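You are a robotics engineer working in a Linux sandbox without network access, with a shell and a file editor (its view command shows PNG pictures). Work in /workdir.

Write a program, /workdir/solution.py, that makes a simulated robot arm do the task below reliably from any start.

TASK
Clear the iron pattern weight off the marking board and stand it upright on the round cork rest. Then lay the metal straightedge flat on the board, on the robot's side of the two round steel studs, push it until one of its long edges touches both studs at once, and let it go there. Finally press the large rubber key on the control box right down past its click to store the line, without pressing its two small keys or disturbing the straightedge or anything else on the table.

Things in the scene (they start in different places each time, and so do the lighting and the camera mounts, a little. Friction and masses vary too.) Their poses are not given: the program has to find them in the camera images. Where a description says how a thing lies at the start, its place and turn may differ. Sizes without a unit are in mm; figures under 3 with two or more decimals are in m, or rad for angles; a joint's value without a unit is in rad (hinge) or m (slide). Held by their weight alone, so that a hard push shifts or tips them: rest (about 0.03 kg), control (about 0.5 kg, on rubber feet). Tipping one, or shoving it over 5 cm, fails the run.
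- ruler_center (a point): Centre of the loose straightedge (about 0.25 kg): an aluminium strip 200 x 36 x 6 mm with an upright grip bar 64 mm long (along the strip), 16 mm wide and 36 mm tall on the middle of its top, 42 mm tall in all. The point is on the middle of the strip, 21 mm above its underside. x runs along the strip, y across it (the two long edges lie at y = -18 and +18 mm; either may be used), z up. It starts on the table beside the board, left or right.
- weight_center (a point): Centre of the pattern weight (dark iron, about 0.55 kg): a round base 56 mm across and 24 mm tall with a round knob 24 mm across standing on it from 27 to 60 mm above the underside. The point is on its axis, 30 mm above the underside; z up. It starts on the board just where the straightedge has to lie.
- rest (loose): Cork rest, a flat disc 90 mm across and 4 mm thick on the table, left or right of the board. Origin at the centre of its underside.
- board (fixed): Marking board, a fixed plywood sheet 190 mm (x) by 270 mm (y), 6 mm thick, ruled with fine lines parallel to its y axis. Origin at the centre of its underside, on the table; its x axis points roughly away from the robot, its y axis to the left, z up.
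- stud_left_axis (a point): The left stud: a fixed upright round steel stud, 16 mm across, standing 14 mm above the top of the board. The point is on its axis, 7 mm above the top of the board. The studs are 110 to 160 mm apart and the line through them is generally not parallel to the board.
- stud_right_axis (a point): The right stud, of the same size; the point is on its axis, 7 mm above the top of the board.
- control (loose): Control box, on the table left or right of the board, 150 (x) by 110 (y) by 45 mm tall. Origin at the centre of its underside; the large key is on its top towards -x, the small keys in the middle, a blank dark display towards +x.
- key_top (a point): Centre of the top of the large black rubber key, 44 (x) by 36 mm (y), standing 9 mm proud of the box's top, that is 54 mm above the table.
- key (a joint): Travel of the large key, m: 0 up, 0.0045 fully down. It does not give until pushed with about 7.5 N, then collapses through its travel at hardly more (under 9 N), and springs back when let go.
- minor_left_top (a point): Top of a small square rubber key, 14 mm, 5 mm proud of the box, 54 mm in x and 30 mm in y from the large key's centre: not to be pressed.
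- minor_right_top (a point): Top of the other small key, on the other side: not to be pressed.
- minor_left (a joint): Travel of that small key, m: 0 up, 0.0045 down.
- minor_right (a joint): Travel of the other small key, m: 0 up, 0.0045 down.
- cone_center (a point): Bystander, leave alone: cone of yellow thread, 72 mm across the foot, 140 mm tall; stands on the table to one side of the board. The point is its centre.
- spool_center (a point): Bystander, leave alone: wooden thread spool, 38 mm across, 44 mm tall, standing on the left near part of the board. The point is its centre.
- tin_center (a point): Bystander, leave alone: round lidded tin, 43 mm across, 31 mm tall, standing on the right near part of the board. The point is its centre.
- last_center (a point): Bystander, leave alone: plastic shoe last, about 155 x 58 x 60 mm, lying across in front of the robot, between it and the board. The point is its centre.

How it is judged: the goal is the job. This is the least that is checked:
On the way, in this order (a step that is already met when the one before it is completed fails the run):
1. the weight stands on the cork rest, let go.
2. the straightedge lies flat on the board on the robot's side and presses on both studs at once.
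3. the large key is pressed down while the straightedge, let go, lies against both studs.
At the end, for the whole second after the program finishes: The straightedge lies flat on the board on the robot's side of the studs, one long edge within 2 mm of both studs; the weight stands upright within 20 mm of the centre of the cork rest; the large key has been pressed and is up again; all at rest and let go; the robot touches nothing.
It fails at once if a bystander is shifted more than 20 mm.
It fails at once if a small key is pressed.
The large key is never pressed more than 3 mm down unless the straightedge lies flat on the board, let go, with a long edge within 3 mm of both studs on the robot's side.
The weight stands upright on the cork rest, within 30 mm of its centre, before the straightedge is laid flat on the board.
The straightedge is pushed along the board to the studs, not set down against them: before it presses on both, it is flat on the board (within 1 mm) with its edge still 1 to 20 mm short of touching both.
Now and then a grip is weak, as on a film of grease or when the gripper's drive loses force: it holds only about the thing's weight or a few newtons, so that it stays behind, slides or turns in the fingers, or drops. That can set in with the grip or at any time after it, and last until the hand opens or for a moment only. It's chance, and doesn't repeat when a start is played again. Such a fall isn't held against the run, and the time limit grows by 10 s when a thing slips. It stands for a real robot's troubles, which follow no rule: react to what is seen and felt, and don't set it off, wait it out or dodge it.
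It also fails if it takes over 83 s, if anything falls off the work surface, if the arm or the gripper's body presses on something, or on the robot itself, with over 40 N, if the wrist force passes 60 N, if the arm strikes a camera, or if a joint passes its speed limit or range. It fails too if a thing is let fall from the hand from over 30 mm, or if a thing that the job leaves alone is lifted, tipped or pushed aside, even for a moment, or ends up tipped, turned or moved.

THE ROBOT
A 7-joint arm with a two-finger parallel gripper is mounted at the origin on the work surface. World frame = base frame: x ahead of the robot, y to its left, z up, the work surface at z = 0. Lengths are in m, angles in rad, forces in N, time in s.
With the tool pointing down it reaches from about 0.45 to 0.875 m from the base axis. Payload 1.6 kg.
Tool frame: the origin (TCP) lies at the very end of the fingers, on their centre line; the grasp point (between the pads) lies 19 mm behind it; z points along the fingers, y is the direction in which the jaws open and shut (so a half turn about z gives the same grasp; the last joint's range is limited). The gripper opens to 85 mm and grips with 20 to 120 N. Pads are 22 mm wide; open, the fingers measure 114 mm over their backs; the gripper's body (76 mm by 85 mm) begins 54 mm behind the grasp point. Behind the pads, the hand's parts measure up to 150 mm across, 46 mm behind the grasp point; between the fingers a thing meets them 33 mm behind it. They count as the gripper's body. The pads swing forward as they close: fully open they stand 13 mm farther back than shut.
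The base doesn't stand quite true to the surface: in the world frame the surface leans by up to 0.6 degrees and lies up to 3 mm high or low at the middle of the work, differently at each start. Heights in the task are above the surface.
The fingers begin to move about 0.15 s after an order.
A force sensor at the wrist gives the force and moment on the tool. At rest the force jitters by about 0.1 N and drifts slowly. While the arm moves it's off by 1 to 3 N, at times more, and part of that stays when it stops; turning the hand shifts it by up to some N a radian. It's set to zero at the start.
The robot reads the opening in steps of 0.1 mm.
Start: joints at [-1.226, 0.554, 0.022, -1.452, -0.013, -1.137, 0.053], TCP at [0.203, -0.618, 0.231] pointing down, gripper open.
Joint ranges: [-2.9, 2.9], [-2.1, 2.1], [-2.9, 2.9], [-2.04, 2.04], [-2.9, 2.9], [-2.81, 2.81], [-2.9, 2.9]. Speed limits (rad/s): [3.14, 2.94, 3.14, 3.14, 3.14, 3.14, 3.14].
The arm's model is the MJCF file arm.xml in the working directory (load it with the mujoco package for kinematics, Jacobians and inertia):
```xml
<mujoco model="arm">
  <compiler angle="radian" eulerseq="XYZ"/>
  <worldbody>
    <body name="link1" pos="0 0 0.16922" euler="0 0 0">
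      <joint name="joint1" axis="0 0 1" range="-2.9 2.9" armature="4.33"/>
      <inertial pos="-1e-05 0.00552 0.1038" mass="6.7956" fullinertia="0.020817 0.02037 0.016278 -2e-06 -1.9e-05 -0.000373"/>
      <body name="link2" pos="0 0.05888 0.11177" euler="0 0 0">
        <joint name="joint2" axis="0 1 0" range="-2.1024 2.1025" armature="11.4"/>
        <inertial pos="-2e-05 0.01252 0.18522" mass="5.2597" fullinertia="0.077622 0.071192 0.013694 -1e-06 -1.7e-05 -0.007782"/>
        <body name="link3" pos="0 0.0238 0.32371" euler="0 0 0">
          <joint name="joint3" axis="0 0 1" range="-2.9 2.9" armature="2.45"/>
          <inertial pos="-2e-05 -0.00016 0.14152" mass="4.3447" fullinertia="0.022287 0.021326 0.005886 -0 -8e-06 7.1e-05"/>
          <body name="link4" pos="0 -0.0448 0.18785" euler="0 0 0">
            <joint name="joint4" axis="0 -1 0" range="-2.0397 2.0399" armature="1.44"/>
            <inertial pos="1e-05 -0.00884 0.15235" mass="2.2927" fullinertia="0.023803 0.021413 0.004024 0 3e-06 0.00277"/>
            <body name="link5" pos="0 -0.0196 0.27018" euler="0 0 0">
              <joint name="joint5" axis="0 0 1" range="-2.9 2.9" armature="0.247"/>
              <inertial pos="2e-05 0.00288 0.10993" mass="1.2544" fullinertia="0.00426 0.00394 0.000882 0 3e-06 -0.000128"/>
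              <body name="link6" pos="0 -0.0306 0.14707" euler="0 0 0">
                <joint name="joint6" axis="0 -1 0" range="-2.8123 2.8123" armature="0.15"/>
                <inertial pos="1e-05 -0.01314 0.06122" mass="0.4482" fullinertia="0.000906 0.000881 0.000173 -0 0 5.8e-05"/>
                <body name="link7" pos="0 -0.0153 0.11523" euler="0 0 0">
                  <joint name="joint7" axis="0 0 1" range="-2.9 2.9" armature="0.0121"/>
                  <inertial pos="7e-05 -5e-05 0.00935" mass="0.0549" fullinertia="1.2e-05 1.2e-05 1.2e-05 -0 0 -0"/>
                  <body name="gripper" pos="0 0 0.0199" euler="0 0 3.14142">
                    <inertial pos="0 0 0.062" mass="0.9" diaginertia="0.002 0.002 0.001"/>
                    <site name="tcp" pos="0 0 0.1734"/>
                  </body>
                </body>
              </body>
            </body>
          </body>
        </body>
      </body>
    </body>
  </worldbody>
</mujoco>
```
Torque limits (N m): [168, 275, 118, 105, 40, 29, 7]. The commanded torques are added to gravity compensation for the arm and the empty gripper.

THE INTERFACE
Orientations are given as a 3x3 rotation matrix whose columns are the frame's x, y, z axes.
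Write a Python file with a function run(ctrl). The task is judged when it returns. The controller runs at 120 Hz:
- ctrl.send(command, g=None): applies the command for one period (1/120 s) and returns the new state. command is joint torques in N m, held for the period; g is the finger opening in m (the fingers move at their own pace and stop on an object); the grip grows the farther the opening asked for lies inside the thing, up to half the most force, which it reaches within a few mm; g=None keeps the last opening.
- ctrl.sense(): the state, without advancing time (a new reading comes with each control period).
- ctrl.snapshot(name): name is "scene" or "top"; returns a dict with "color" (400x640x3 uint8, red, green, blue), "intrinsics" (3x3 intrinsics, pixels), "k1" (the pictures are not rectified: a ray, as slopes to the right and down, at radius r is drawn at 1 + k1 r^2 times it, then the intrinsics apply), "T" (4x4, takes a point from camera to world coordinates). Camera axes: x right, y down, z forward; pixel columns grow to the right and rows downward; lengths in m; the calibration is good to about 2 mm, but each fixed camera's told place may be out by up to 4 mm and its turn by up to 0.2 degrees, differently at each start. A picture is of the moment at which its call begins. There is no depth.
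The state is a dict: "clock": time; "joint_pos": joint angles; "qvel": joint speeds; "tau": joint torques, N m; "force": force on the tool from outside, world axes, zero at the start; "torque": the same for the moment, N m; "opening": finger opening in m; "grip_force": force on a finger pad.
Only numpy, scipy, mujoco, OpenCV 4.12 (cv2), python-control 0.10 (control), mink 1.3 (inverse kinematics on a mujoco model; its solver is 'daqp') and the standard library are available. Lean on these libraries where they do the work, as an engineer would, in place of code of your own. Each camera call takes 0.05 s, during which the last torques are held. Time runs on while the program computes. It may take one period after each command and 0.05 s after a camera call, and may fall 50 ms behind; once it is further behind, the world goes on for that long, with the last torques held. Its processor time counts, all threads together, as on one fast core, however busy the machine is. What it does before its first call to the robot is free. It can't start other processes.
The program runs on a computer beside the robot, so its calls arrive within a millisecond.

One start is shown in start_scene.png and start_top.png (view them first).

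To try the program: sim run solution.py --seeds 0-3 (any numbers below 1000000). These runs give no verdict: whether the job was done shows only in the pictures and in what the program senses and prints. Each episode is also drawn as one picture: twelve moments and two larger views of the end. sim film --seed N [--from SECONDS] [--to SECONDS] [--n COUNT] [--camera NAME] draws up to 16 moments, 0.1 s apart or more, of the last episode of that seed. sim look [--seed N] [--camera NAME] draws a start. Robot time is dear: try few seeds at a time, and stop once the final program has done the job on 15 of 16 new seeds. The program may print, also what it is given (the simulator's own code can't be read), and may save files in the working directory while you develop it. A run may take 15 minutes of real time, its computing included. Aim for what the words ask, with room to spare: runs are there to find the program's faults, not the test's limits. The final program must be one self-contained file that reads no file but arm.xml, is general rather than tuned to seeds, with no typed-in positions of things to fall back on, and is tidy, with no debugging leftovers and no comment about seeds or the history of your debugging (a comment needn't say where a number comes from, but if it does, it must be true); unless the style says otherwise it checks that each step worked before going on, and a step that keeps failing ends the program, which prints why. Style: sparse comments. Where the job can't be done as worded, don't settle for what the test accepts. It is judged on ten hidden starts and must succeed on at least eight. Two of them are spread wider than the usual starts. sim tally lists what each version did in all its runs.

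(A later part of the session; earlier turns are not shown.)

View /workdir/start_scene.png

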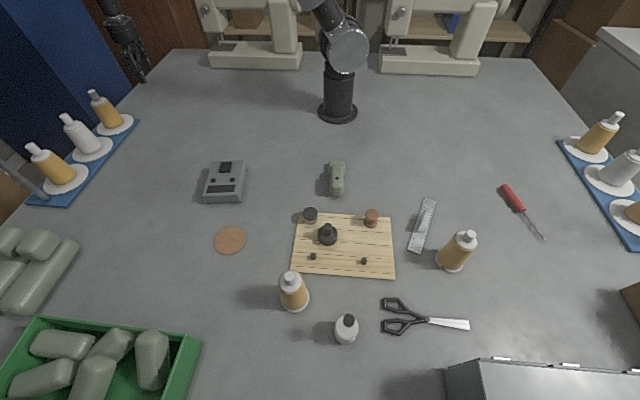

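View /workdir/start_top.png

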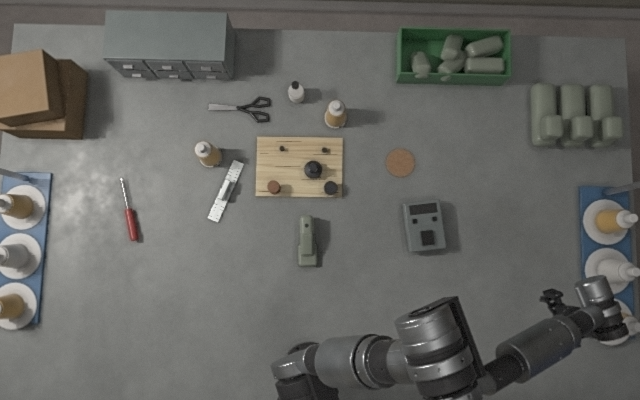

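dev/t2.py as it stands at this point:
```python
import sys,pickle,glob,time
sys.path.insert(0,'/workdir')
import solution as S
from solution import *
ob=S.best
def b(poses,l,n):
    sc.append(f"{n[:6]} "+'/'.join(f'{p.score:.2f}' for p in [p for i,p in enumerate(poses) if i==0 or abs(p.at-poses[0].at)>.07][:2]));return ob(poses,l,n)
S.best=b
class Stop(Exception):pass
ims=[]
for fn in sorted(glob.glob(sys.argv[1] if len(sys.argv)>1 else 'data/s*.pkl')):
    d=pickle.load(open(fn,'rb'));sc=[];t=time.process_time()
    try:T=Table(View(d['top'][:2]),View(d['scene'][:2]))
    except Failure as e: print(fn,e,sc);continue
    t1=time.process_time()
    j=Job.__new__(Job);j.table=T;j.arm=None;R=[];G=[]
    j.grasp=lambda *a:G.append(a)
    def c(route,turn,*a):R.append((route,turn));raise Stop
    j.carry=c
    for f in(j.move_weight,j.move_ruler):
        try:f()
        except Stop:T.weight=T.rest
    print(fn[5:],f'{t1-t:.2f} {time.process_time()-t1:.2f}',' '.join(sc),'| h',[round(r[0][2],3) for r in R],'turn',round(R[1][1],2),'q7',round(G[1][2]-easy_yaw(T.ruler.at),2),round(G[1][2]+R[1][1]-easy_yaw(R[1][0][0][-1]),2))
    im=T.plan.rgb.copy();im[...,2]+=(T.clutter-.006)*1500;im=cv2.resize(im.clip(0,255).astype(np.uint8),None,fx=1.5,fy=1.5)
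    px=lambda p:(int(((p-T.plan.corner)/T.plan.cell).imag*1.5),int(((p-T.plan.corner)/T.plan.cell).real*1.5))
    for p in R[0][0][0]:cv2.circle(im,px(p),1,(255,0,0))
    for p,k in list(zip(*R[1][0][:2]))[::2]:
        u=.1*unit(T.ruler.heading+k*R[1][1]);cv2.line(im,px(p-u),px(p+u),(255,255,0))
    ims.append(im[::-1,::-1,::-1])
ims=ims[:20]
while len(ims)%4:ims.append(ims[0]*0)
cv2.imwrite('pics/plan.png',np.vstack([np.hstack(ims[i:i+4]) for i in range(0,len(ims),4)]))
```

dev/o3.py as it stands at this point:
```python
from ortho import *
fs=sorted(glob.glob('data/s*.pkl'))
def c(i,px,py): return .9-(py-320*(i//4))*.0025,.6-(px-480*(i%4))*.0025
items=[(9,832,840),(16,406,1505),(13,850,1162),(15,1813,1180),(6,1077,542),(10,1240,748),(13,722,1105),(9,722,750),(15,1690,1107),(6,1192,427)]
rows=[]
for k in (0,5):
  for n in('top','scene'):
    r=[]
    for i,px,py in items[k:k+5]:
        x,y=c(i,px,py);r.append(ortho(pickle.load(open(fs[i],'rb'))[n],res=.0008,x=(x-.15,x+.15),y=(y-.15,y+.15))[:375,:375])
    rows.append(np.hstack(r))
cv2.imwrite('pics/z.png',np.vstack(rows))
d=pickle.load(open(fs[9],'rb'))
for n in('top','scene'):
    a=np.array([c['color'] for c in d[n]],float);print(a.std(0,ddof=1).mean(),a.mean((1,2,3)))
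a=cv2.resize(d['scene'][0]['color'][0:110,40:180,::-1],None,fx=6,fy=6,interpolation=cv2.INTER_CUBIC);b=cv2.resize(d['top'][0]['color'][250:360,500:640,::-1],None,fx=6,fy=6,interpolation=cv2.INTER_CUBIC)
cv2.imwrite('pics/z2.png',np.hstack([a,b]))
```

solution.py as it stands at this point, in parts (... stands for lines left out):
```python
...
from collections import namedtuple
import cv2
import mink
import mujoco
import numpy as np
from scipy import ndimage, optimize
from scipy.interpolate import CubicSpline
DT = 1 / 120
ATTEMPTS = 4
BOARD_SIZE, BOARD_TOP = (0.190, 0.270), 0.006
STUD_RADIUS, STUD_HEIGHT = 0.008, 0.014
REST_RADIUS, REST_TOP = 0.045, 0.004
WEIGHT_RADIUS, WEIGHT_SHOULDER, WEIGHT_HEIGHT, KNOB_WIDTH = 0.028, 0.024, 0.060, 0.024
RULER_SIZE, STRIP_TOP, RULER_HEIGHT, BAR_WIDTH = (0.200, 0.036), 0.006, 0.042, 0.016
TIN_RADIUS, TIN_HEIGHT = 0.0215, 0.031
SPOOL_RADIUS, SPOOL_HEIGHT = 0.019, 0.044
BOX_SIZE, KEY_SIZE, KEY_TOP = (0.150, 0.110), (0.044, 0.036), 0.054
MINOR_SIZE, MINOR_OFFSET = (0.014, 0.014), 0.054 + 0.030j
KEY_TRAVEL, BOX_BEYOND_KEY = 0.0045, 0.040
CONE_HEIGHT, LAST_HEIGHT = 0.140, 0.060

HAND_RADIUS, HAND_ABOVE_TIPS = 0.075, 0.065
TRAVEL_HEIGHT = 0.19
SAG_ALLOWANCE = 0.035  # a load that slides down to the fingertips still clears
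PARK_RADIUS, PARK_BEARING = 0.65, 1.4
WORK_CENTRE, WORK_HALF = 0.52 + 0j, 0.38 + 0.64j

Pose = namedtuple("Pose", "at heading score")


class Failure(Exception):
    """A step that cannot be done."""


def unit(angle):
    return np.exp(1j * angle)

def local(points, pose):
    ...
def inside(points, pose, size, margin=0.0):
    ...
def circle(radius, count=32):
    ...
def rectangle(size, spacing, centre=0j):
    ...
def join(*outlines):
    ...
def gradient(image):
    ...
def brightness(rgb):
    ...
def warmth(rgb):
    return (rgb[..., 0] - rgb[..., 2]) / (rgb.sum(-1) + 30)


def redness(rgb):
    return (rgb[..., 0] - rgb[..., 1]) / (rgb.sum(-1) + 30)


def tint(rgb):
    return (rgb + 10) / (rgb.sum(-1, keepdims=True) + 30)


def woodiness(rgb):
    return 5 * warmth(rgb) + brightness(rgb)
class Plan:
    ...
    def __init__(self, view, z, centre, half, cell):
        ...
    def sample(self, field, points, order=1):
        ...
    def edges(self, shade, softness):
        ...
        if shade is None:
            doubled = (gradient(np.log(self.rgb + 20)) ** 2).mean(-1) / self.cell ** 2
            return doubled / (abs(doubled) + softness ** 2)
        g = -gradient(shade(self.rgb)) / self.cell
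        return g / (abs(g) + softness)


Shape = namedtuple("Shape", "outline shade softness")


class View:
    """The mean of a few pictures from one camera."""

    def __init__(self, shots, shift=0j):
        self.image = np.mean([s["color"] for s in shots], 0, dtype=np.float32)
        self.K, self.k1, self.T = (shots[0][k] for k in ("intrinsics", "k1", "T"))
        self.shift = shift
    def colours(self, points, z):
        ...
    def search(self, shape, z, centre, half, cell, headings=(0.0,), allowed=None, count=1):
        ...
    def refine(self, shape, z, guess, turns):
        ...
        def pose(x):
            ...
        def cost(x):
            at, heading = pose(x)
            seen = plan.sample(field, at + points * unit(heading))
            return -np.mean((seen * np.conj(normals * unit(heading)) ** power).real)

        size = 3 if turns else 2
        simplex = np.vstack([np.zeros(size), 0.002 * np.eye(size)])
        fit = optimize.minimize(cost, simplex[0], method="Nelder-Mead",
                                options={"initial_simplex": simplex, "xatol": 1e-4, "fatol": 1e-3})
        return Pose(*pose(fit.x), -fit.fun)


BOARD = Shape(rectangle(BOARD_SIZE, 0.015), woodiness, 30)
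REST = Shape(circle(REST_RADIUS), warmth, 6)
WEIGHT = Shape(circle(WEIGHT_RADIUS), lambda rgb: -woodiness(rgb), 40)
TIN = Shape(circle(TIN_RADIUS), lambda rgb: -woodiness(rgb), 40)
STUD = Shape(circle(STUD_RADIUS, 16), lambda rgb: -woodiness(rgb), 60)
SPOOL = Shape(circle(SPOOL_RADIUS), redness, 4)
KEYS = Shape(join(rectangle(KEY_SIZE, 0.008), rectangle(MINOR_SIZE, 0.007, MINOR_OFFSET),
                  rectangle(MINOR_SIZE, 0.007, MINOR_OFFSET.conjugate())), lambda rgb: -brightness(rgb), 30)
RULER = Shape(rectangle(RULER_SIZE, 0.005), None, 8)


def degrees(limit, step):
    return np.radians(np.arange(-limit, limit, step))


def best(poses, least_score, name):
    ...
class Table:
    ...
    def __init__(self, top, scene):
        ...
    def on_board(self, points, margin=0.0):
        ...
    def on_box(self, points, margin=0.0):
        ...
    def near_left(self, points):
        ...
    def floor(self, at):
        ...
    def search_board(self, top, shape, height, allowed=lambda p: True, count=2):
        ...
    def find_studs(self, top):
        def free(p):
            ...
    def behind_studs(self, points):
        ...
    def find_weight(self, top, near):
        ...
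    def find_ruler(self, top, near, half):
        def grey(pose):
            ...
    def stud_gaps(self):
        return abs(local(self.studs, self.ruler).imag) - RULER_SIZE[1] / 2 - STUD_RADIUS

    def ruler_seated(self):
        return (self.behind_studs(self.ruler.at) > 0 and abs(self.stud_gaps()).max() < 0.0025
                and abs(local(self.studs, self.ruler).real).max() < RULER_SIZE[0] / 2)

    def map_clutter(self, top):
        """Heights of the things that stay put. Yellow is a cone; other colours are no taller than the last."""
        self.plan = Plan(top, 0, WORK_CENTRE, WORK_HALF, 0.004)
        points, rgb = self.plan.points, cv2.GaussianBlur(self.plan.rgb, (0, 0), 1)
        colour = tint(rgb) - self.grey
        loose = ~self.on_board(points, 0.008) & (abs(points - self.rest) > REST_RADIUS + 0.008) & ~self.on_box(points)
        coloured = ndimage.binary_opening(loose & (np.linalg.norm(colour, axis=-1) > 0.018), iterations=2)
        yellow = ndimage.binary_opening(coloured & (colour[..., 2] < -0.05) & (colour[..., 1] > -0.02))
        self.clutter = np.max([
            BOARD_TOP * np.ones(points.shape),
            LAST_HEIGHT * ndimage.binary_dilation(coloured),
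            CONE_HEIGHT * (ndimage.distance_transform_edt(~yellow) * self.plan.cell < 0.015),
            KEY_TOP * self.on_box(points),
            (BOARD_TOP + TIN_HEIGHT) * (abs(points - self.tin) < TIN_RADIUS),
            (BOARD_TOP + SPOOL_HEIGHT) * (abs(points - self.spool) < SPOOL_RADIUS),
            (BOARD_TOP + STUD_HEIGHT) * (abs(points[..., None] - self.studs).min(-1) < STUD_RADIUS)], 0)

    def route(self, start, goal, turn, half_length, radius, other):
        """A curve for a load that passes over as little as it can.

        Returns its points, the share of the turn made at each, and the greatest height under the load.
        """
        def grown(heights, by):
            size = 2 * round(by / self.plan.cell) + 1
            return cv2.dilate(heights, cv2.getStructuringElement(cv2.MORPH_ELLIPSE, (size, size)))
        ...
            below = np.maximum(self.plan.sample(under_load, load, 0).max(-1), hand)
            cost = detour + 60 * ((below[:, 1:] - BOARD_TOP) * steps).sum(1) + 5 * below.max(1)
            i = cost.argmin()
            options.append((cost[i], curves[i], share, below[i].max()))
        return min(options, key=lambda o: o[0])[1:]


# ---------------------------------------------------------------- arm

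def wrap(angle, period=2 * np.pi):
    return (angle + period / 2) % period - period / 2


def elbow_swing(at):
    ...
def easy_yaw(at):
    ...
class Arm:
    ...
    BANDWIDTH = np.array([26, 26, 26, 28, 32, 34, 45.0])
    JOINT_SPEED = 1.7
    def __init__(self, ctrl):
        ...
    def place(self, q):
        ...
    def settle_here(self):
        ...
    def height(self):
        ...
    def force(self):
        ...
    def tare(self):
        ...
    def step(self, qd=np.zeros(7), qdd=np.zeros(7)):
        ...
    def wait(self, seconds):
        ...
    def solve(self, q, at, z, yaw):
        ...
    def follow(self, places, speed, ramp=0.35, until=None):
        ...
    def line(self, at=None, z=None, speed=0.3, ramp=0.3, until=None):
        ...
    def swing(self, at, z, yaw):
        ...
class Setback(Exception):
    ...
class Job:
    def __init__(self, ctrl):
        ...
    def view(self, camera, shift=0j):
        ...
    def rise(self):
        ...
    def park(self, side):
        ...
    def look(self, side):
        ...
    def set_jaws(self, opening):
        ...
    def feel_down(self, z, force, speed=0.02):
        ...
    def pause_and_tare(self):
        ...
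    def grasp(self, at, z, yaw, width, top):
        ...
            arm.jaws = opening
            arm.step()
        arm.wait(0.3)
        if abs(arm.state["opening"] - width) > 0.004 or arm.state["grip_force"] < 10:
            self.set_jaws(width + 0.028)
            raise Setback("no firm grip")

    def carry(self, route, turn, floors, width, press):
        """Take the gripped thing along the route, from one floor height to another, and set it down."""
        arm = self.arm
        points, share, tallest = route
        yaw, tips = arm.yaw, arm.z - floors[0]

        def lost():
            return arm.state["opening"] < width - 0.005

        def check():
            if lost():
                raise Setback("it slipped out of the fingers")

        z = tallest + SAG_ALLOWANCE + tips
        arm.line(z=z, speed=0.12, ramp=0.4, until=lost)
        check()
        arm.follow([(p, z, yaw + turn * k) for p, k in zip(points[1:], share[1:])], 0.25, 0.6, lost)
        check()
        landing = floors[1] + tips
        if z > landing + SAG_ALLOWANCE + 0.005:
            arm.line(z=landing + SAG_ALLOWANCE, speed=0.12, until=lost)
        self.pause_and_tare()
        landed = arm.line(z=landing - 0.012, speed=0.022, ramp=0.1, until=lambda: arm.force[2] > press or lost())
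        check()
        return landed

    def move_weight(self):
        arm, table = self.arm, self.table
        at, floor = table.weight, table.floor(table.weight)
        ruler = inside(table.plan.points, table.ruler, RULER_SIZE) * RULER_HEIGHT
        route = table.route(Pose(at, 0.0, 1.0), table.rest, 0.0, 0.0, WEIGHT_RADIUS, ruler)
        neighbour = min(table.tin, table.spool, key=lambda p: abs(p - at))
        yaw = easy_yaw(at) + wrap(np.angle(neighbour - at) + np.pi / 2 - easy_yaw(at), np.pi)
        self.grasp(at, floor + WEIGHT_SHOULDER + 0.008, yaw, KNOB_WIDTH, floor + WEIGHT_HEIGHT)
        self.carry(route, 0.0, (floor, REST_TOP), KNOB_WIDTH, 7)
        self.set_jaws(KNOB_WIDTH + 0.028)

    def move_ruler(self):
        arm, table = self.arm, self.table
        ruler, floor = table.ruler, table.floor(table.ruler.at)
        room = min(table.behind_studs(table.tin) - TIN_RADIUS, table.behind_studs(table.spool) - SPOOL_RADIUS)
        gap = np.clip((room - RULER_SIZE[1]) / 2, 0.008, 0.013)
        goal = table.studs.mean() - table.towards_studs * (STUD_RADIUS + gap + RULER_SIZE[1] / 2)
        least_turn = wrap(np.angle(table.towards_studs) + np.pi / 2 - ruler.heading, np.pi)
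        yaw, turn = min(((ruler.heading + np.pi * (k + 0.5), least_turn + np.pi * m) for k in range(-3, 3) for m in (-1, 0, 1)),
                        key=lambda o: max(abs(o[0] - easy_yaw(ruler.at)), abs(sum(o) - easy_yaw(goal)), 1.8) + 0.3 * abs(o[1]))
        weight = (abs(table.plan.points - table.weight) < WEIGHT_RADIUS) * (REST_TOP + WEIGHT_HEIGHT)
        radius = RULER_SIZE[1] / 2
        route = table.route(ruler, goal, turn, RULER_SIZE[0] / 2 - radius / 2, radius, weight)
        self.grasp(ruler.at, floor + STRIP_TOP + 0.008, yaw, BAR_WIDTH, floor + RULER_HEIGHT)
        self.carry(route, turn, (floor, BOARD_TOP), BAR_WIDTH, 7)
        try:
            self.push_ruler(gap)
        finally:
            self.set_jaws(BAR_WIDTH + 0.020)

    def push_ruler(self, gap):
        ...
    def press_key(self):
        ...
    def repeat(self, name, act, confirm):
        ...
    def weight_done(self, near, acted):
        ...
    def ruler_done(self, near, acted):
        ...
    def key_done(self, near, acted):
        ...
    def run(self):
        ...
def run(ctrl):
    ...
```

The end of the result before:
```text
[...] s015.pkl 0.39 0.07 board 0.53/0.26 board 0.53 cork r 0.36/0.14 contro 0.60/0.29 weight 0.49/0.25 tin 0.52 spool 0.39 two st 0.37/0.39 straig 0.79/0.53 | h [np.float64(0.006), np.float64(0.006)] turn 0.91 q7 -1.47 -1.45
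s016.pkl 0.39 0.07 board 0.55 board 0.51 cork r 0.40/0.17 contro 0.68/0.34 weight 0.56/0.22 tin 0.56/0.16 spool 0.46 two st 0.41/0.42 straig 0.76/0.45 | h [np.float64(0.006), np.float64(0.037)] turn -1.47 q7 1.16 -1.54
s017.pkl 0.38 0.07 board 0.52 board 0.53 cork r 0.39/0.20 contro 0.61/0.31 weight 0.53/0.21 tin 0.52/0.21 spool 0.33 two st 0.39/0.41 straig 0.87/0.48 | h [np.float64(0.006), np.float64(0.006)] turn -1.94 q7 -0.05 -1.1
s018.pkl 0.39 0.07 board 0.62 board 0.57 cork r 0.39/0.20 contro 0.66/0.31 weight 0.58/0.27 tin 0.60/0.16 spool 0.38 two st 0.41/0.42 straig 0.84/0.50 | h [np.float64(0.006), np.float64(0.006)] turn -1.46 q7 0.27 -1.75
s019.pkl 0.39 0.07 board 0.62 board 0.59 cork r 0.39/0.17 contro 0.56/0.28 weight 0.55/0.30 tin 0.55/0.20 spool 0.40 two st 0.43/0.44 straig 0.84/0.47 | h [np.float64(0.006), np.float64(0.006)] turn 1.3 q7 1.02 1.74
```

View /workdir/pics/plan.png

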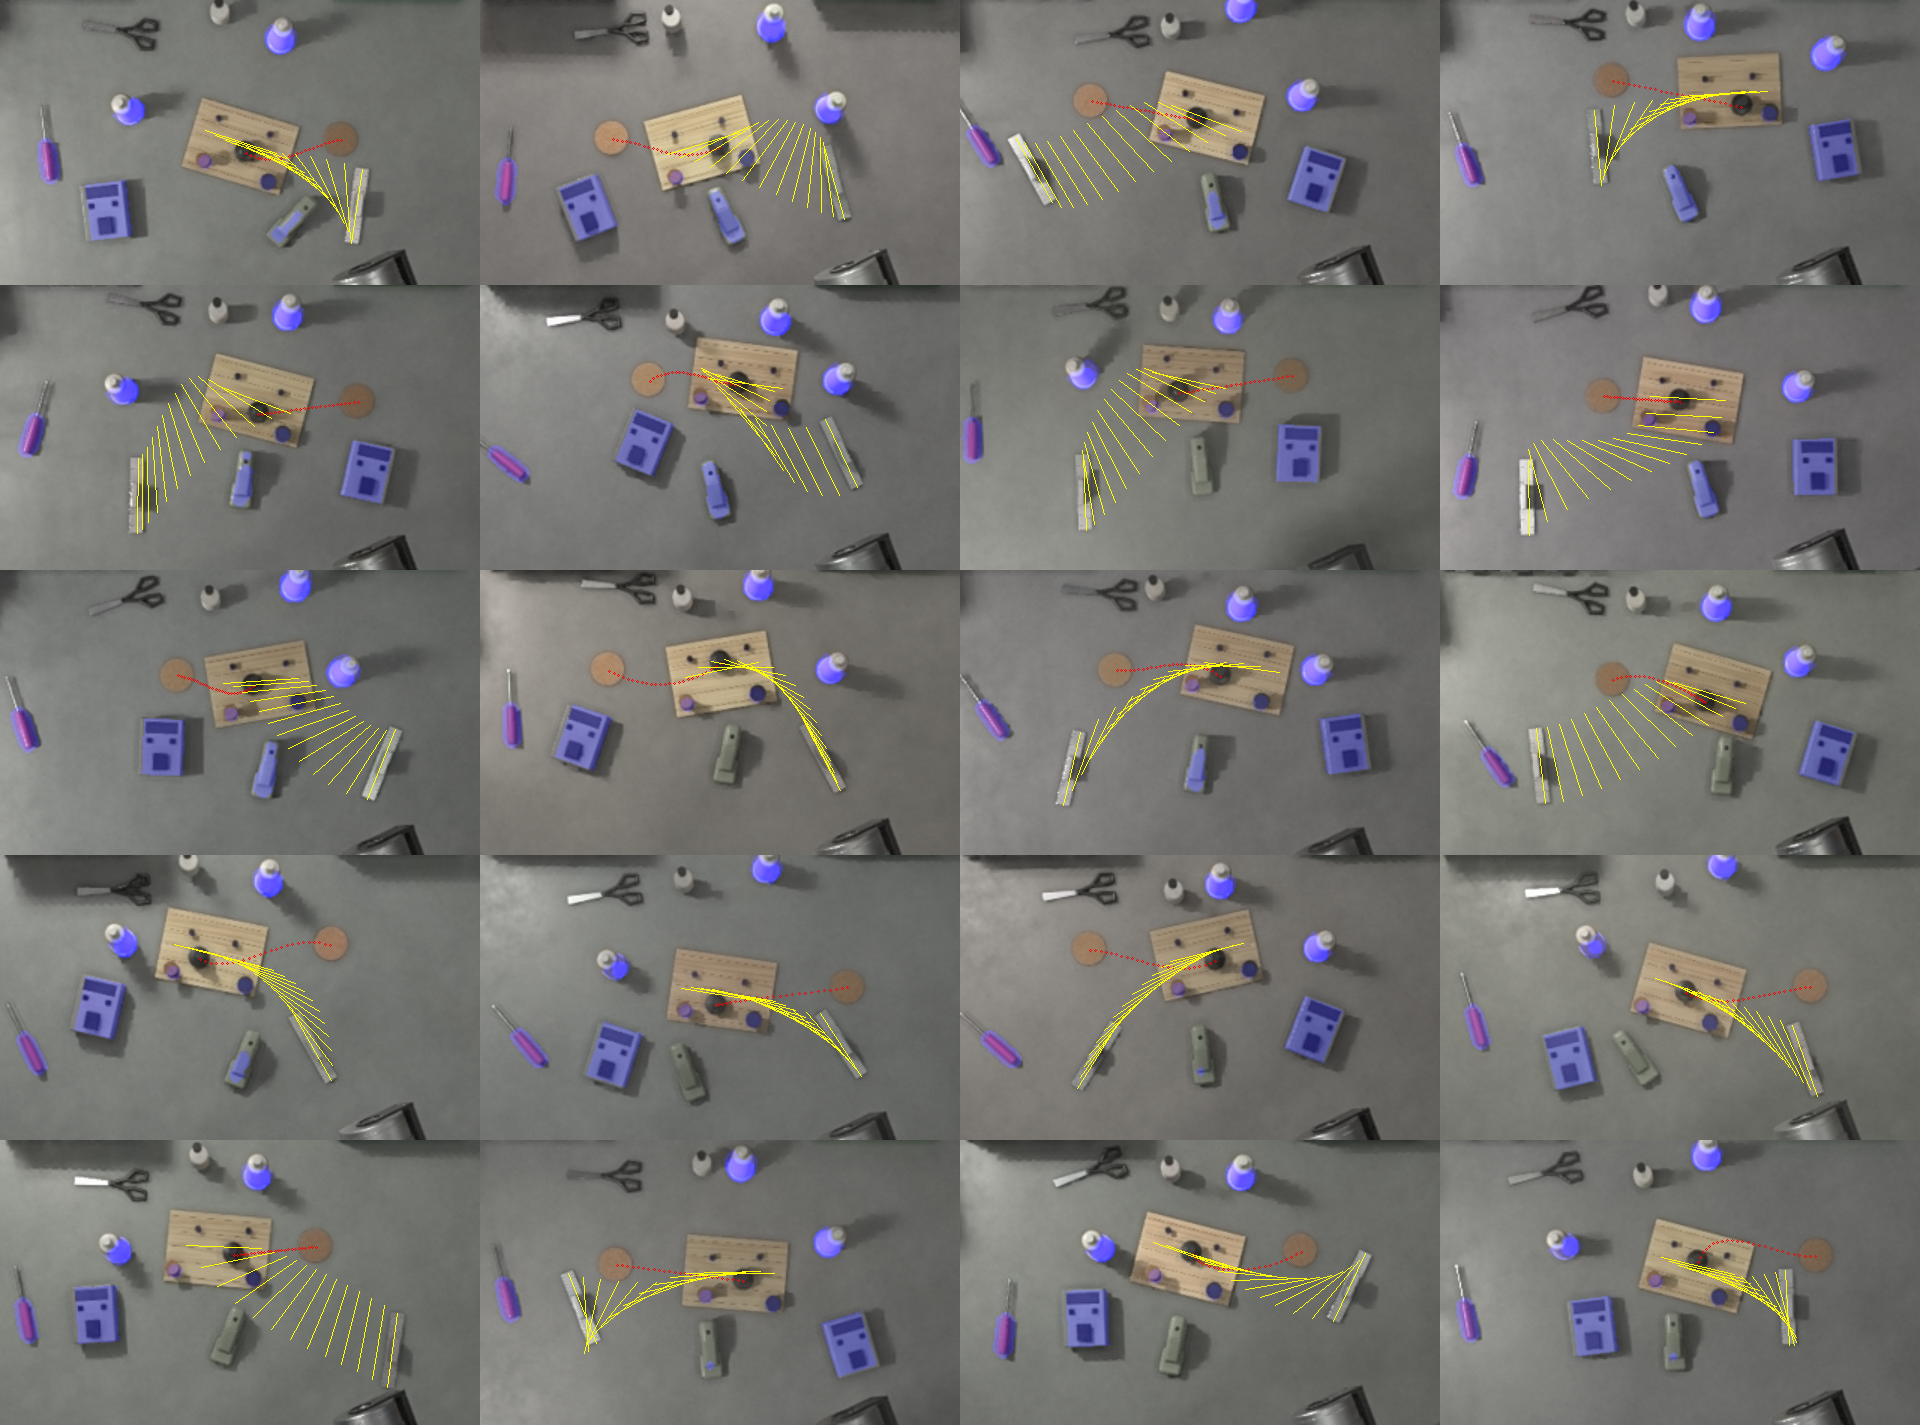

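```bash
cd /workdir; rm dev/p?.py dev/p1b.py dev/t1.py; python - <<'E'
s=open('solution.py').read()
def rep(a,b):
    global s
    assert s.count(a)==1,a
    s=s.replace(a,b)
rep("CONE_HEIGHT, LAST_HEIGHT = 0.140, 0.060","LAST_SIZE, LAST_HEIGHT, CONE_HEIGHT = (0.155, 0.058), 0.060, 0.140")
rep('''def tint(rgb):''','''def greenness(rgb):
    return (2 * rgb[..., 1] - rgb[..., 0] - rgb[..., 2]) / (rgb.sum(-1) + 30)


def tint(rgb):''')
rep('''RULER = Shape(''','''LAST = Shape(rectangle((0.150, 0.048), 0.012), greenness, 3)
RULER = Shape(''')
a=s.index("    def map_clutter");b=s.index("    def route")
s=s[:a]+'''    def map_clutter(self, top):
        """Heights of the things that stay put. Anything yellow beside the board is taken for a cone."""
        self.plan = Plan(top, 0, WORK_CENTRE, WORK_HALF, 0.004)
        points = self.plan.points
        colour = tint(cv2.GaussianBlur(self.plan.rgb, (0, 0), 1)) - self.grey
        loose = ~self.on_board(points, 0.008) & (abs(points - self.rest) > REST_RADIUS + 0.008)
        coloured = ndimage.binary_opening(loose & (np.linalg.norm(colour, axis=-1) > 0.04))
        yellow = ndimage.binary_opening(coloured & (colour[..., 2] < -0.04) & (colour[..., 1] > -0.02))
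        last = best(top.search(LAST, LAST_HEIGHT / 2, self.board.at - 0.2, 0.2 + 0.4j, 0.005, degrees(90, 6), count=3,
                               allowed=lambda p: ~self.on_board(p, 0.02)), 0.1, "shoe last")
        self.clutter = np.max([
            BOARD_TOP * np.ones(points.shape),
            LAST_HEIGHT * (coloured | inside(points, last, LAST_SIZE, 0.004)),
            CONE_HEIGHT * (ndimage.distance_transform_edt(~yellow) * self.plan.cell < 0.022),
            KEY_TOP * self.on_box(points),
            (BOARD_TOP + TIN_HEIGHT) * (abs(points - self.tin) < TIN_RADIUS),
            (BOARD_TOP + SPOOL_HEIGHT) * (abs(points - self.spool) < SPOOL_RADIUS),
            (BOARD_TOP + STUD_HEIGHT) * (abs(points[..., None] - self.studs).min(-1) < STUD_RADIUS)], 0)

'''+s[b:]
a=s.index("    def route");b=s.index("# ---------------------------------------------------------------- arm")
s=s[:a]+'''    def route(self, start, goal, turns, half_length, radius, other):
        """The curve, and the one of the given turns, that takes a load over as little as can be."""
        def grown(by):
            size = 2 * round(by / self.plan.cell) + 1
            return cv2.dilate(heights, cv2.getStructuringElement(cv2.MORPH_ELLIPSE, (size, size)))

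        heights = np.maximum(self.clutter, other)
        # What is merely near the load is cleared too, but without the full allowance for sag.
        under_load = np.maximum(grown(radius + 0.008), grown(radius + 0.020) - SAG_ALLOWANCE + 0.010)
        s = np.linspace(0, 1, 25)
        bends = np.linspace(-0.18, 0.18, 7)
        offsets = (bends[:, None] + 1j * bends).ravel()
        first, second = (o.ravel()[:, None] for o in np.meshgrid(offsets, offsets))
        curves = start.at + (goal - start.at) * s + 3 * s * (1 - s) * ((1 - s) * first + s * second)
        steps = abs(np.diff(curves, axis=1))
        under_hand = self.plan.sample(grown(HAND_RADIUS) - HAND_ABOVE_TIPS, curves, 0)
        too_near = np.maximum(min(abs(start.at), abs(goal), 0.45) - abs(curves), 0).max(1)
        detour = steps.sum(1) + 5 * steps.max(1) + 50 * too_near
        spine = np.linspace(-half_length, half_length, 7 if half_length else 1)
        routes = []
        for turned in (turn * share for turn in turns for share in (s, s ** 2, s * (2 - s))):
            load = curves[..., None] + unit(start.heading + turned)[:, None] * spine
            below = np.maximum(self.plan.sample(under_load, load, 0).max(-1), under_hand)
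            cost = detour + 60 * ((below[:, 1:] - BOARD_TOP) * steps).sum(1) + 5 * below.max(1) + 0.1 * abs(turned[-1])
            i = cost.argmin()
            routes.append(Route(curves[i], turned, below[i].max(), cost[i]))
        return min(routes, key=lambda r: r.cost)


'''+s[b:]
rep('''Pose = namedtuple("Pose", "at heading score")
''','''Pose = namedtuple("Pose", "at heading score")
Shape = namedtuple("Shape", "outline shade softness")
Route = namedtuple("Route", "points turned tallest cost")
''')
rep('''Shape = namedtuple("Shape", "outline shade softness")


class View''','class View')
rep("def carry(self, route, turn, floors","def carry(self, route, floors")
rep("        points, share, tallest = route\n","")
rep("z = tallest +","z = route.tallest +")
rep("[(p, z, yaw + turn * k) for p, k in zip(points[1:], share[1:])]","[(p, z, yaw + a) for p, a in zip(route.points[1:], route.turned[1:])]")
rep("table.rest, 0.0, 0.0, WEIGHT","table.rest, [0.0], 0.0, WEIGHT")
rep("self.carry(route, 0.0, ","self.carry(route, ")
rep("self.carry(route, turn, ","self.carry(route, ")
a=s.index("        least_turn =");b=s.index("        weight = (abs(table.plan")
s=s[:a]+'''        turn = (np.angle(table.towards_studs) + np.pi / 2 - ruler.heading) % np.pi

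        def grip_for(turn):
            """How far from mid-range the last joint gets, and the jaws' direction for which that is least."""
            return min((max(abs(yaw - easy_yaw(ruler.at)), abs(yaw + turn - easy_yaw(goal))), yaw)
                       for yaw in ruler.heading + np.pi * np.arange(-2.5, 3))

        turns = sorted((turn, turn - np.pi), key=grip_for)
        turns = turns[:1] + [t for t in turns[1:] if grip_for(t)[0] < 2.4]
'''+s[b:]
rep("goal, turn, RULER_SIZE","goal, turns, RULER_SIZE")
rep("        self.grasp(ruler.at,","        yaw = grip_for(route.turned[-1])[1]\n        self.grasp(ruler.at,")
open('solution.py','w').write(s)
s=open('dev/t2.py').read()
rep("def c(route,turn,*a):R.append((route,turn))","def c(route,*a):R.append((route,route.turned[-1]))")
rep("k*R[1][1]","k");rep("round(r[0][2],3)","float(round(r[0][2],3))")
open('dev/t2.py','w').write(s)
E
OMP_NUM_THREADS=1 python dev/t2.py | cut -c1-20,115-
python - <<'E'
import pickle
from solution import *
ims=[]
for i in (3,1,14,10):
    d=pickle.load(open(f'data/s{i:03d}.pkl','rb'));v=View(d['top'][:2]);T=Table(v,View(d['scene'][:2]));r=T.ruler
    p=Plan(v,.005,r.at,.12+.12j,.0005);im=p.rgb.astype(np.uint8).copy()
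    for q in RULER.outline[0]:
        k=(r.at+q*unit(r.heading)-p.corner)/p.cell;cv2.circle(im,(round(k.imag),round(k.real)),1,(255,0,0))
    ims.append(im[::-1,::-1,::-1])
cv2.imwrite('pics/z.png',np.hstack(ims))
E
```

View /workdir/pics/plan.png

View /workdir/pics/z.png

```text
s000.pkl 0.40 0.11 bo st 0.42/0.43 straig 0.87/0.61 shoe l 0.25/0.11 | h [0.006, 0.006] turn 1.41 q7 1.21 1.72
s001.pkl 0.38 0.11 bo st 0.41/0.42 straig 0.73/0.47 shoe l 0.33/0.15 | h [0.006, 0.006] turn 1.59 q7 -1.75 -0.91
s002.pkl 0.38 0.10 bo st 0.44/0.45 straig 0.92/0.49 shoe l 0.26/0.08 | h [0.006, 0.006] turn -2.44 q7 -0.17 -1.65
s003.pkl 0.38 0.10 b30 two st 0.40/0.42 straig 0.59/0.48 shoe l 0.29/0.10 | h [0.006, 0.006] turn -1.61 q7 0.05 -1.3
s004.pkl 0.39 0.11 bo st 0.42/0.43 straig 0.81/0.62 shoe l 0.28 | h [0.012, 0.006] turn -1.92 q7 0.05 -1.65
s005.pkl 0.39 0.11 b43 two st 0.41/0.43 straig 0.87/0.43 shoe l 0.30/0.11 | h [0.02, 0.025] turn 1.0 q7 1.41 1.6
s006.pkl 0.38 0.10 b27 two st 0.39/0.40 straig 0.81/0.47 shoe l 0.21/0.09 | h [0.012, 0.006] turn -1.84 q7 -0.04 -1.79
s007.pkl 0.39 0.10 bol 0.34 two st 0.42/0.44 straig 0.91/0.55 shoe l 0.32/0.11 | h [0.006, 0.039] turn -1.64 q7 -0.42 -1.38
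s008.pkl 0.39 0.11 b37 two st 0.43/0.43 straig 0.92/0.57 shoe l 0.26/0.19 | h [0.006, 0.037] turn 2.02 q7 0.8 1.91
s009.pkl 0.39 0.11 b43/0.08 two st 0.41/0.42 straig 0.88/0.47 shoe l 0.25/0.10 | h [0.006, 0.012] turn 1.27 q7 -1.47 -1.28
s010.pkl 0.39 0.11 bol 0.34 two st 0.40/0.40 straig 0.77/0.46 shoe l 0.26 | h [0.006, 0.02] turn -1.48 q7 -0.46 -1.5
s011.pkl 0.39 0.11 bo st 0.40/0.41 straig 0.82/0.47 shoe l 0.24/0.12 | h [0.02, 0.025] turn -1.96 q7 -0.24 -1.45
s012.pkl 0.38 0.11 bo st 0.41/0.43 straig 0.83/0.44 shoe l 0.22/0.09 | h [0.006, 0.006] turn 0.8 q7 1.73 1.26
s013.pkl 0.39 0.10 b37 two st 0.39/0.41 straig 0.87/0.47 shoe l 0.22/0.09 | h [0.012, 0.012] turn 0.82 q7 -1.38 -1.31
s014.pkl 0.38 0.10 bo st 0.42/0.43 straig 0.75/0.48 shoe l 0.27/0.10 | h [0.006, 0.006] turn -0.77 q7 -0.54 -1.24
s015.pkl 0.38 0.10 b39 two st 0.37/0.39 straig 0.79/0.53 shoe l 0.23/0.11 | h [0.006, 0.006] turn 0.91 q7 -1.47 -1.45
s016.pkl 0.39 0.11 b46 two st 0.41/0.42 straig 0.76/0.45 shoe l 0.18/0.10 | h [0.006, 0.006] turn 1.67 q7 1.16 1.6
s017.pkl 0.39 0.10 b33 two st 0.39/0.41 straig 0.87/0.48 shoe l 0.25/0.12 | h [0.006, 0.02] turn -1.94 q7 -0.05 -1.1
s018.pkl 0.39 0.11 b38 two st 0.41/0.42 straig 0.84/0.50 shoe l 0.24/0.11 | h [0.006, 0.006] turn -1.46 q7 0.27 -1.75
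s019.pkl 0.39 0.10 b40 two st 0.43/0.44 straig 0.84/0.47 shoe l 0.22/0.09 | h [0.006, 0.006] turn 1.3 q7 1.02 1.74
```

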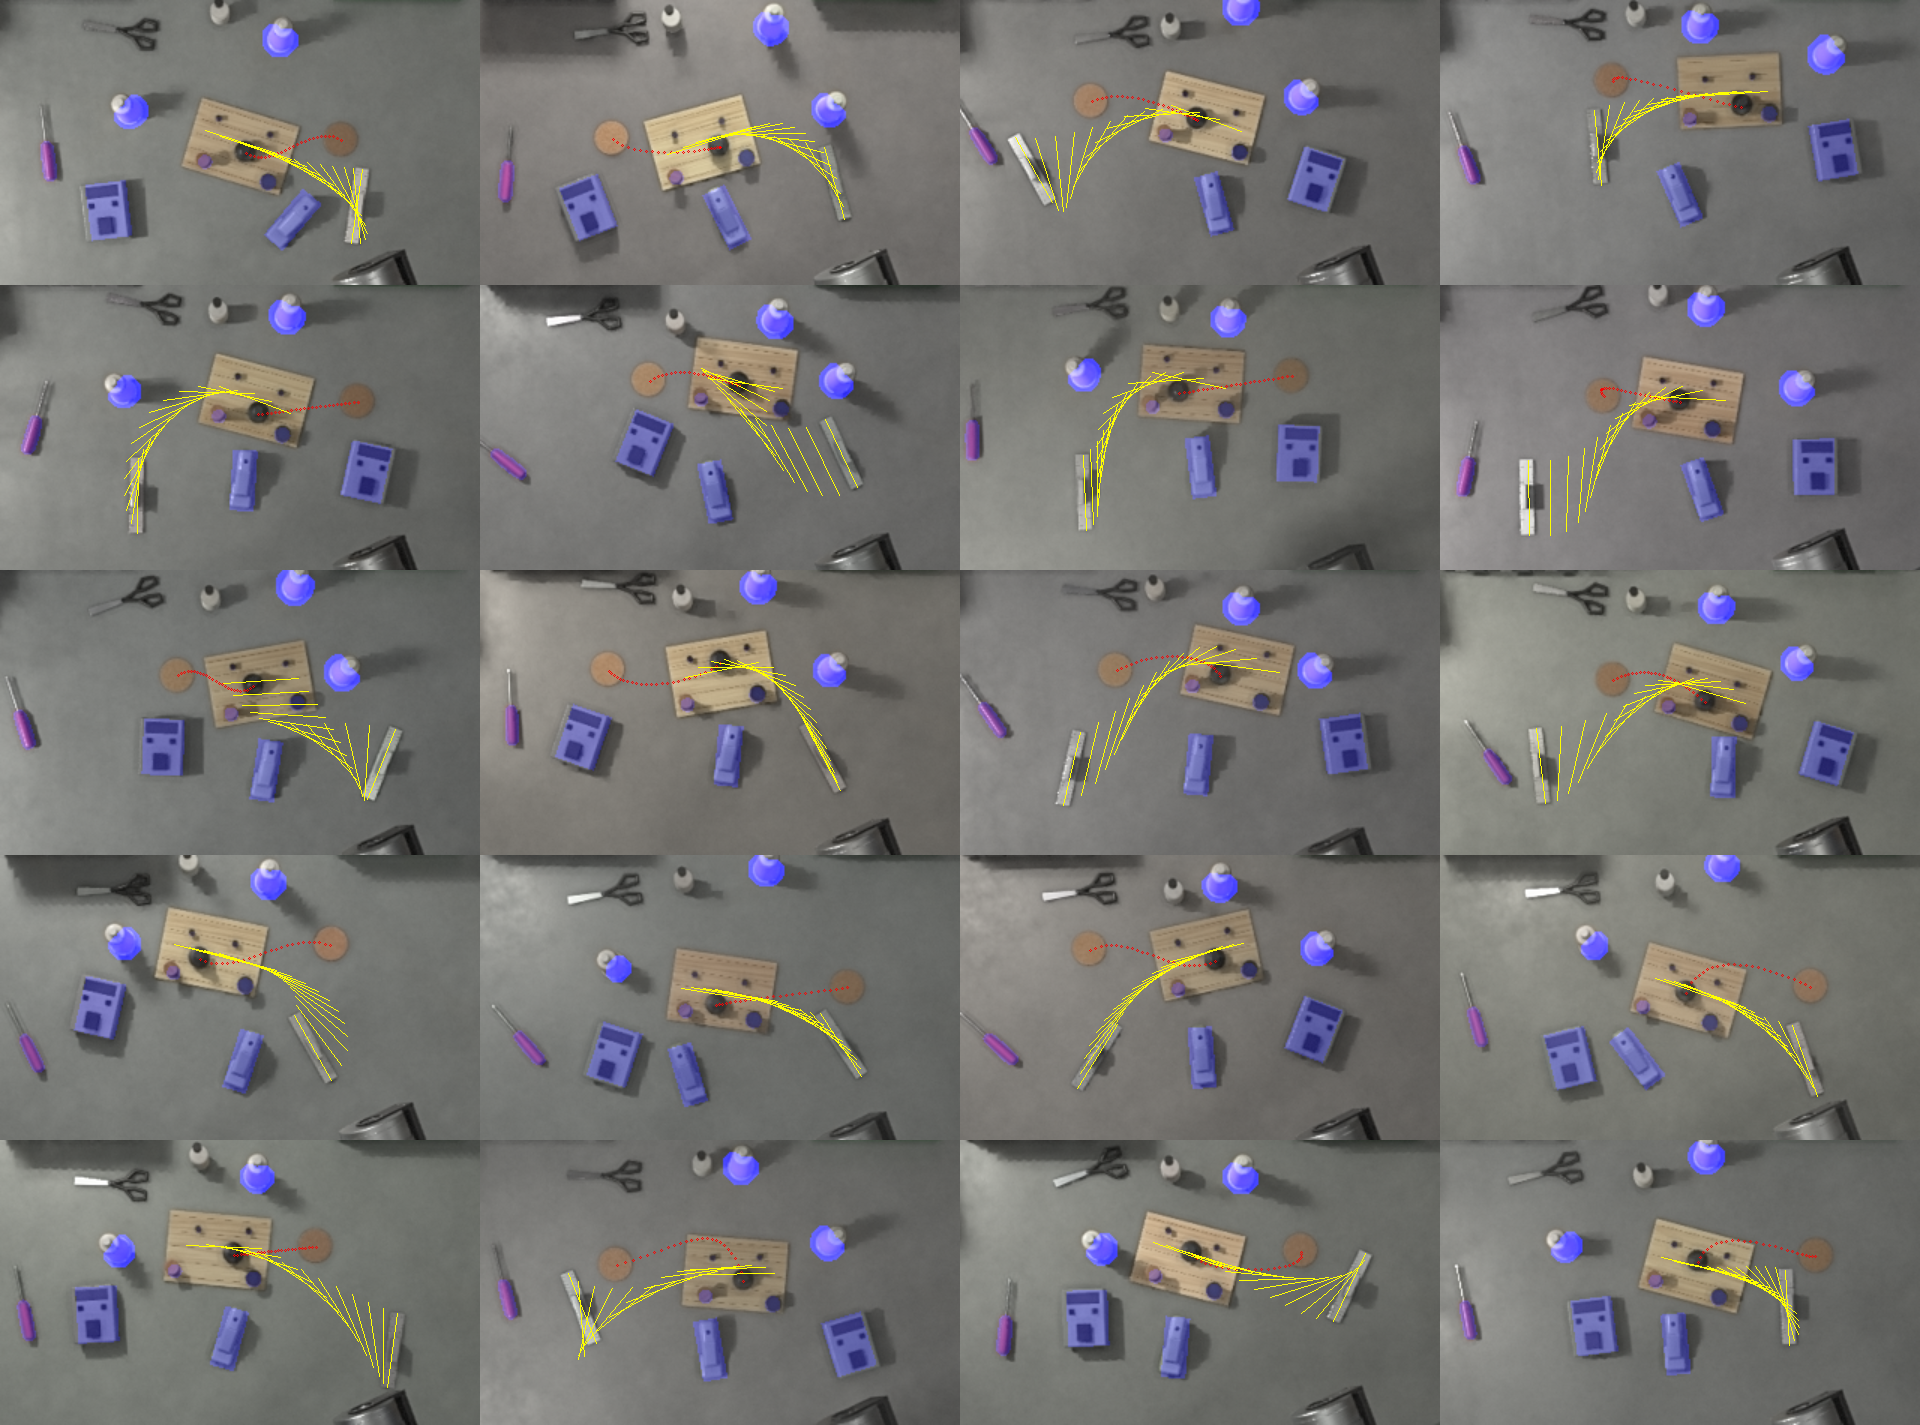

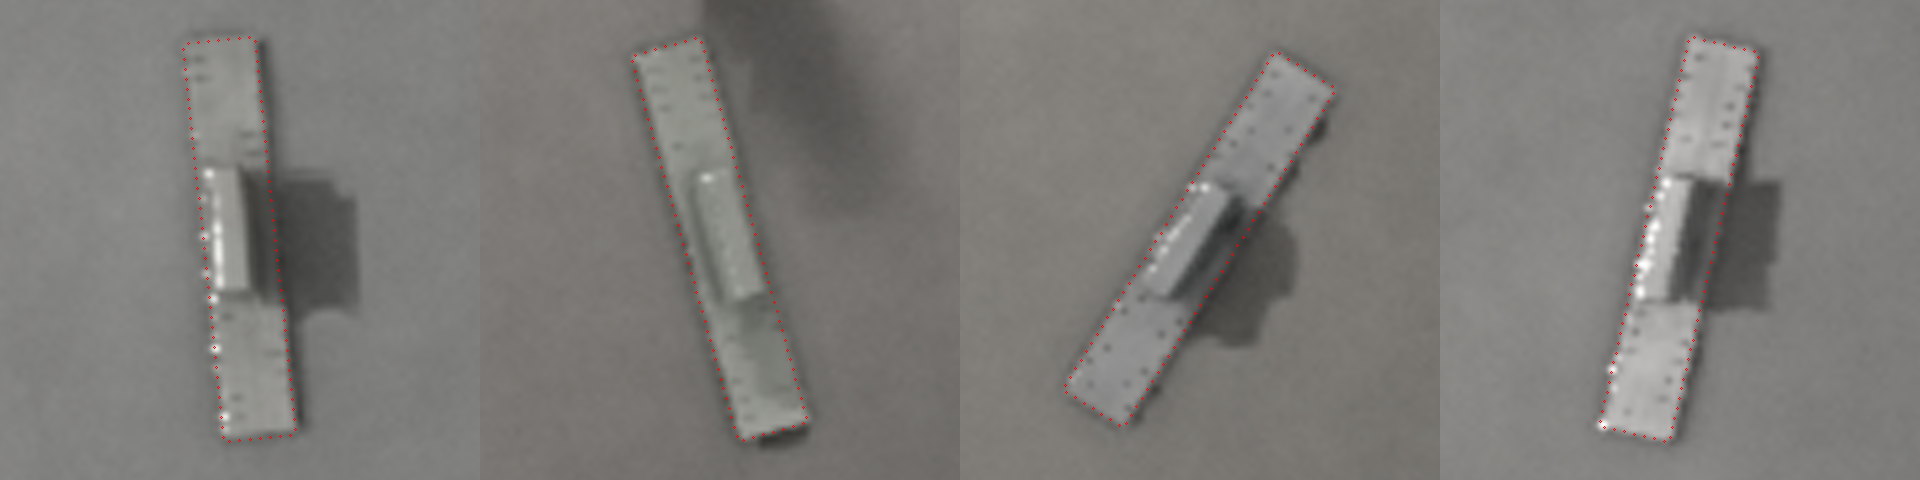

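```bash
cd /workdir; cat > dev/t3.py <<'E'
import sys,pickle,glob
sys.path.insert(0,'/workdir')
from solution import *
for fn in sorted(glob.glob('data/s*.pkl')):
    d=pickle.load(open(fn,'rb'));top=View(d['top'][:2]);sc=View(d['scene'][:2]);T=Table(top,sc);sc.shift=-T.shift
    R=RULER._replace(softness=5)
    f=top.search(R,.005,WORK_CENTRE,WORK_HALF,.003,degrees(90,3),count=20,allowed=lambda p:~T.on_box(p,.015)&(abs(p)>.35)&(abs(p)<.85))
    out=[]
    for p in f:
        if out and abs(p.at-T.ruler.at)<.07: continue
        pts=p.at+rectangle((0.18,0.016),0.01)[0][None]*unit(p.heading)
        g=np.mean(np.linalg.norm(tint(top.colours(pts,.006))-T.grey,axis=-1)<0.04)
        if g<.7: continue
        s2=sc.refine(R,.005,p,False)
        out.append(f'({p.at.real*1e3:.0f},{p.at.imag*1e3:.0f}) {p.score:.2f} sc{s2.score:.2f} d{abs(s2.at-p.at)*1e3:.0f} g{g:.2f}')
    print(fn[5:9],' | '.join(out[:4]))
E
OMP_NUM_THREADS=1 python dev/t3.py
```

```text
s000 (350,-313) 0.88 sc0.48 d2 g1.00 | (520,496) 0.63 sc0.44 d11 g0.75 | (327,-156) 0.51 sc0.28 d9 g1.00 | (432,-324) 0.46 sc0.24 d3 g1.00
s001 (411,-308) 0.78 sc0.52 d1 g1.00 | (479,-289) 0.48 sc0.42 d5 g1.00 | (417,-6) 0.46 sc0.30 d4 g0.82 | (787,285) 0.44 sc0.34 d2 g1.00
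s002 (447,445) 0.93 sc0.44 d2 g1.00 | (383,-30) 0.52 sc0.47 d7 g1.00 | (795,233) 0.42 sc0.32 d3 g1.00
s003 (506,219) 0.64 sc0.42 d2 g1.00 | (410,15) 0.48 sc0.19 d4 g1.00 | (431,24) 0.46 sc0.17 d4 g1.00 | (765,-93) 0.43 sc0.38 d2 g1.00
s004 (337,273) 0.83 sc0.54 d4 g1.00 | (544,526) 0.69 sc0.46 d0 g0.75 | (400,-12) 0.51 sc0.21 d3 g1.00 | (472,-51) 0.50 sc0.33 d3 g1.00
s005 (450,-324) 0.89 sc0.57 d3 g1.00 | (417,137) 0.48 sc0.60 d2 g1.00 | (453,124) 0.47 sc0.59 d1 g1.00 | (436,130) 0.44 sc0.55 d1 g1.00
s006 (346,307) 0.86 sc0.77 d6 g1.00 | (438,1) 0.51 sc0.36 d4 g1.00 | (455,-355) 0.41 sc0.35 d3 g1.00
s007 (333,405) 0.92 sc0.61 d4 g1.00 | (437,548) 0.62 sc0.43 d7 g0.75 | (382,-49) 0.53 sc0.25 d3 g1.00 | (403,-42) 0.49 sc0.18 d3 g1.00
s008 (381,-379) 0.93 sc0.35 d2 g1.00 | (523,570) 0.60 sc0.40 d2 g0.75 | (453,112) 0.50 sc0.37 d7 g1.00 | (405,114) 0.49 sc0.37 d9 g1.00
s009 (400,-274) 0.91 sc0.79 d2 g1.00 | (439,285) 0.52 sc0.51 d2 g1.00 | (395,300) 0.50 sc0.51 d2 g1.00 | (434,-27) 0.50 sc0.24 d4 g1.00
s010 (369,342) 0.79 sc0.38 d0 g1.00 | (408,2) 0.49 sc0.24 d4 g1.00 | (599,-251) 0.47 sc0.45 d4 g1.00 | (747,-100) 0.46 sc0.35 d2 g1.00
s011 (377,372) 0.86 sc0.64 d3 g1.00 | (413,-118) 0.49 sc0.23 d2 g0.75
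s012 (385,-196) 0.87 sc0.63 d1 g1.00 | (457,300) 0.51 sc0.45 d5 g1.00 | (382,-20) 0.48 sc0.23 d4 g1.00 | (485,294) 0.44 sc0.37 d2 g1.00
s013 (394,-323) 0.91 sc0.63 d1 g1.00 | (766,301) 0.50 sc0.39 d3 g1.00 | (354,207) 0.49 sc0.63 d3 g1.00 | (316,219) 0.46 sc0.61 d3 g1.00
s014 (362,273) 0.78 sc0.61 d3 g1.00 | (424,2) 0.51 sc0.42 d4 g1.00 | (393,-1) 0.49 sc0.39 d7 g1.00 | (768,316) 0.46 sc0.39 d3 g1.00
s015 (354,-334) 0.91 sc0.64 d7 g1.00 | (151,-461) 0.55 sc0.05 d1 g1.00 | (778,309) 0.43 sc0.44 d4 g1.00 | (382,135) 0.41 sc0.30 d4 g1.00
s016 (338,-408) 0.83 sc0.53 d2 g1.00 | (775,340) 0.47 sc0.42 d4 g1.00
s017 (451,369) 0.89 sc0.83 d4 g1.00 | (365,31) 0.52 sc0.37 d8 g1.00
s018 (507,-399) 0.85 sc0.50 d2 g1.00 | (379,65) 0.55 sc0.35 d7 g1.00 | (407,501) 0.46 sc0.42 d1 g0.75 | (825,202) 0.46 sc0.34 d3 g1.00
s019 (454,-287) 0.87 sc0.74 d3 g1.00 | (386,18) 0.53 sc0.33 d3 g1.00 | (457,1) 0.49 sc0.32 d3 g1.00 | (443,-56) 0.48 sc0.29 d2 g1.00
```

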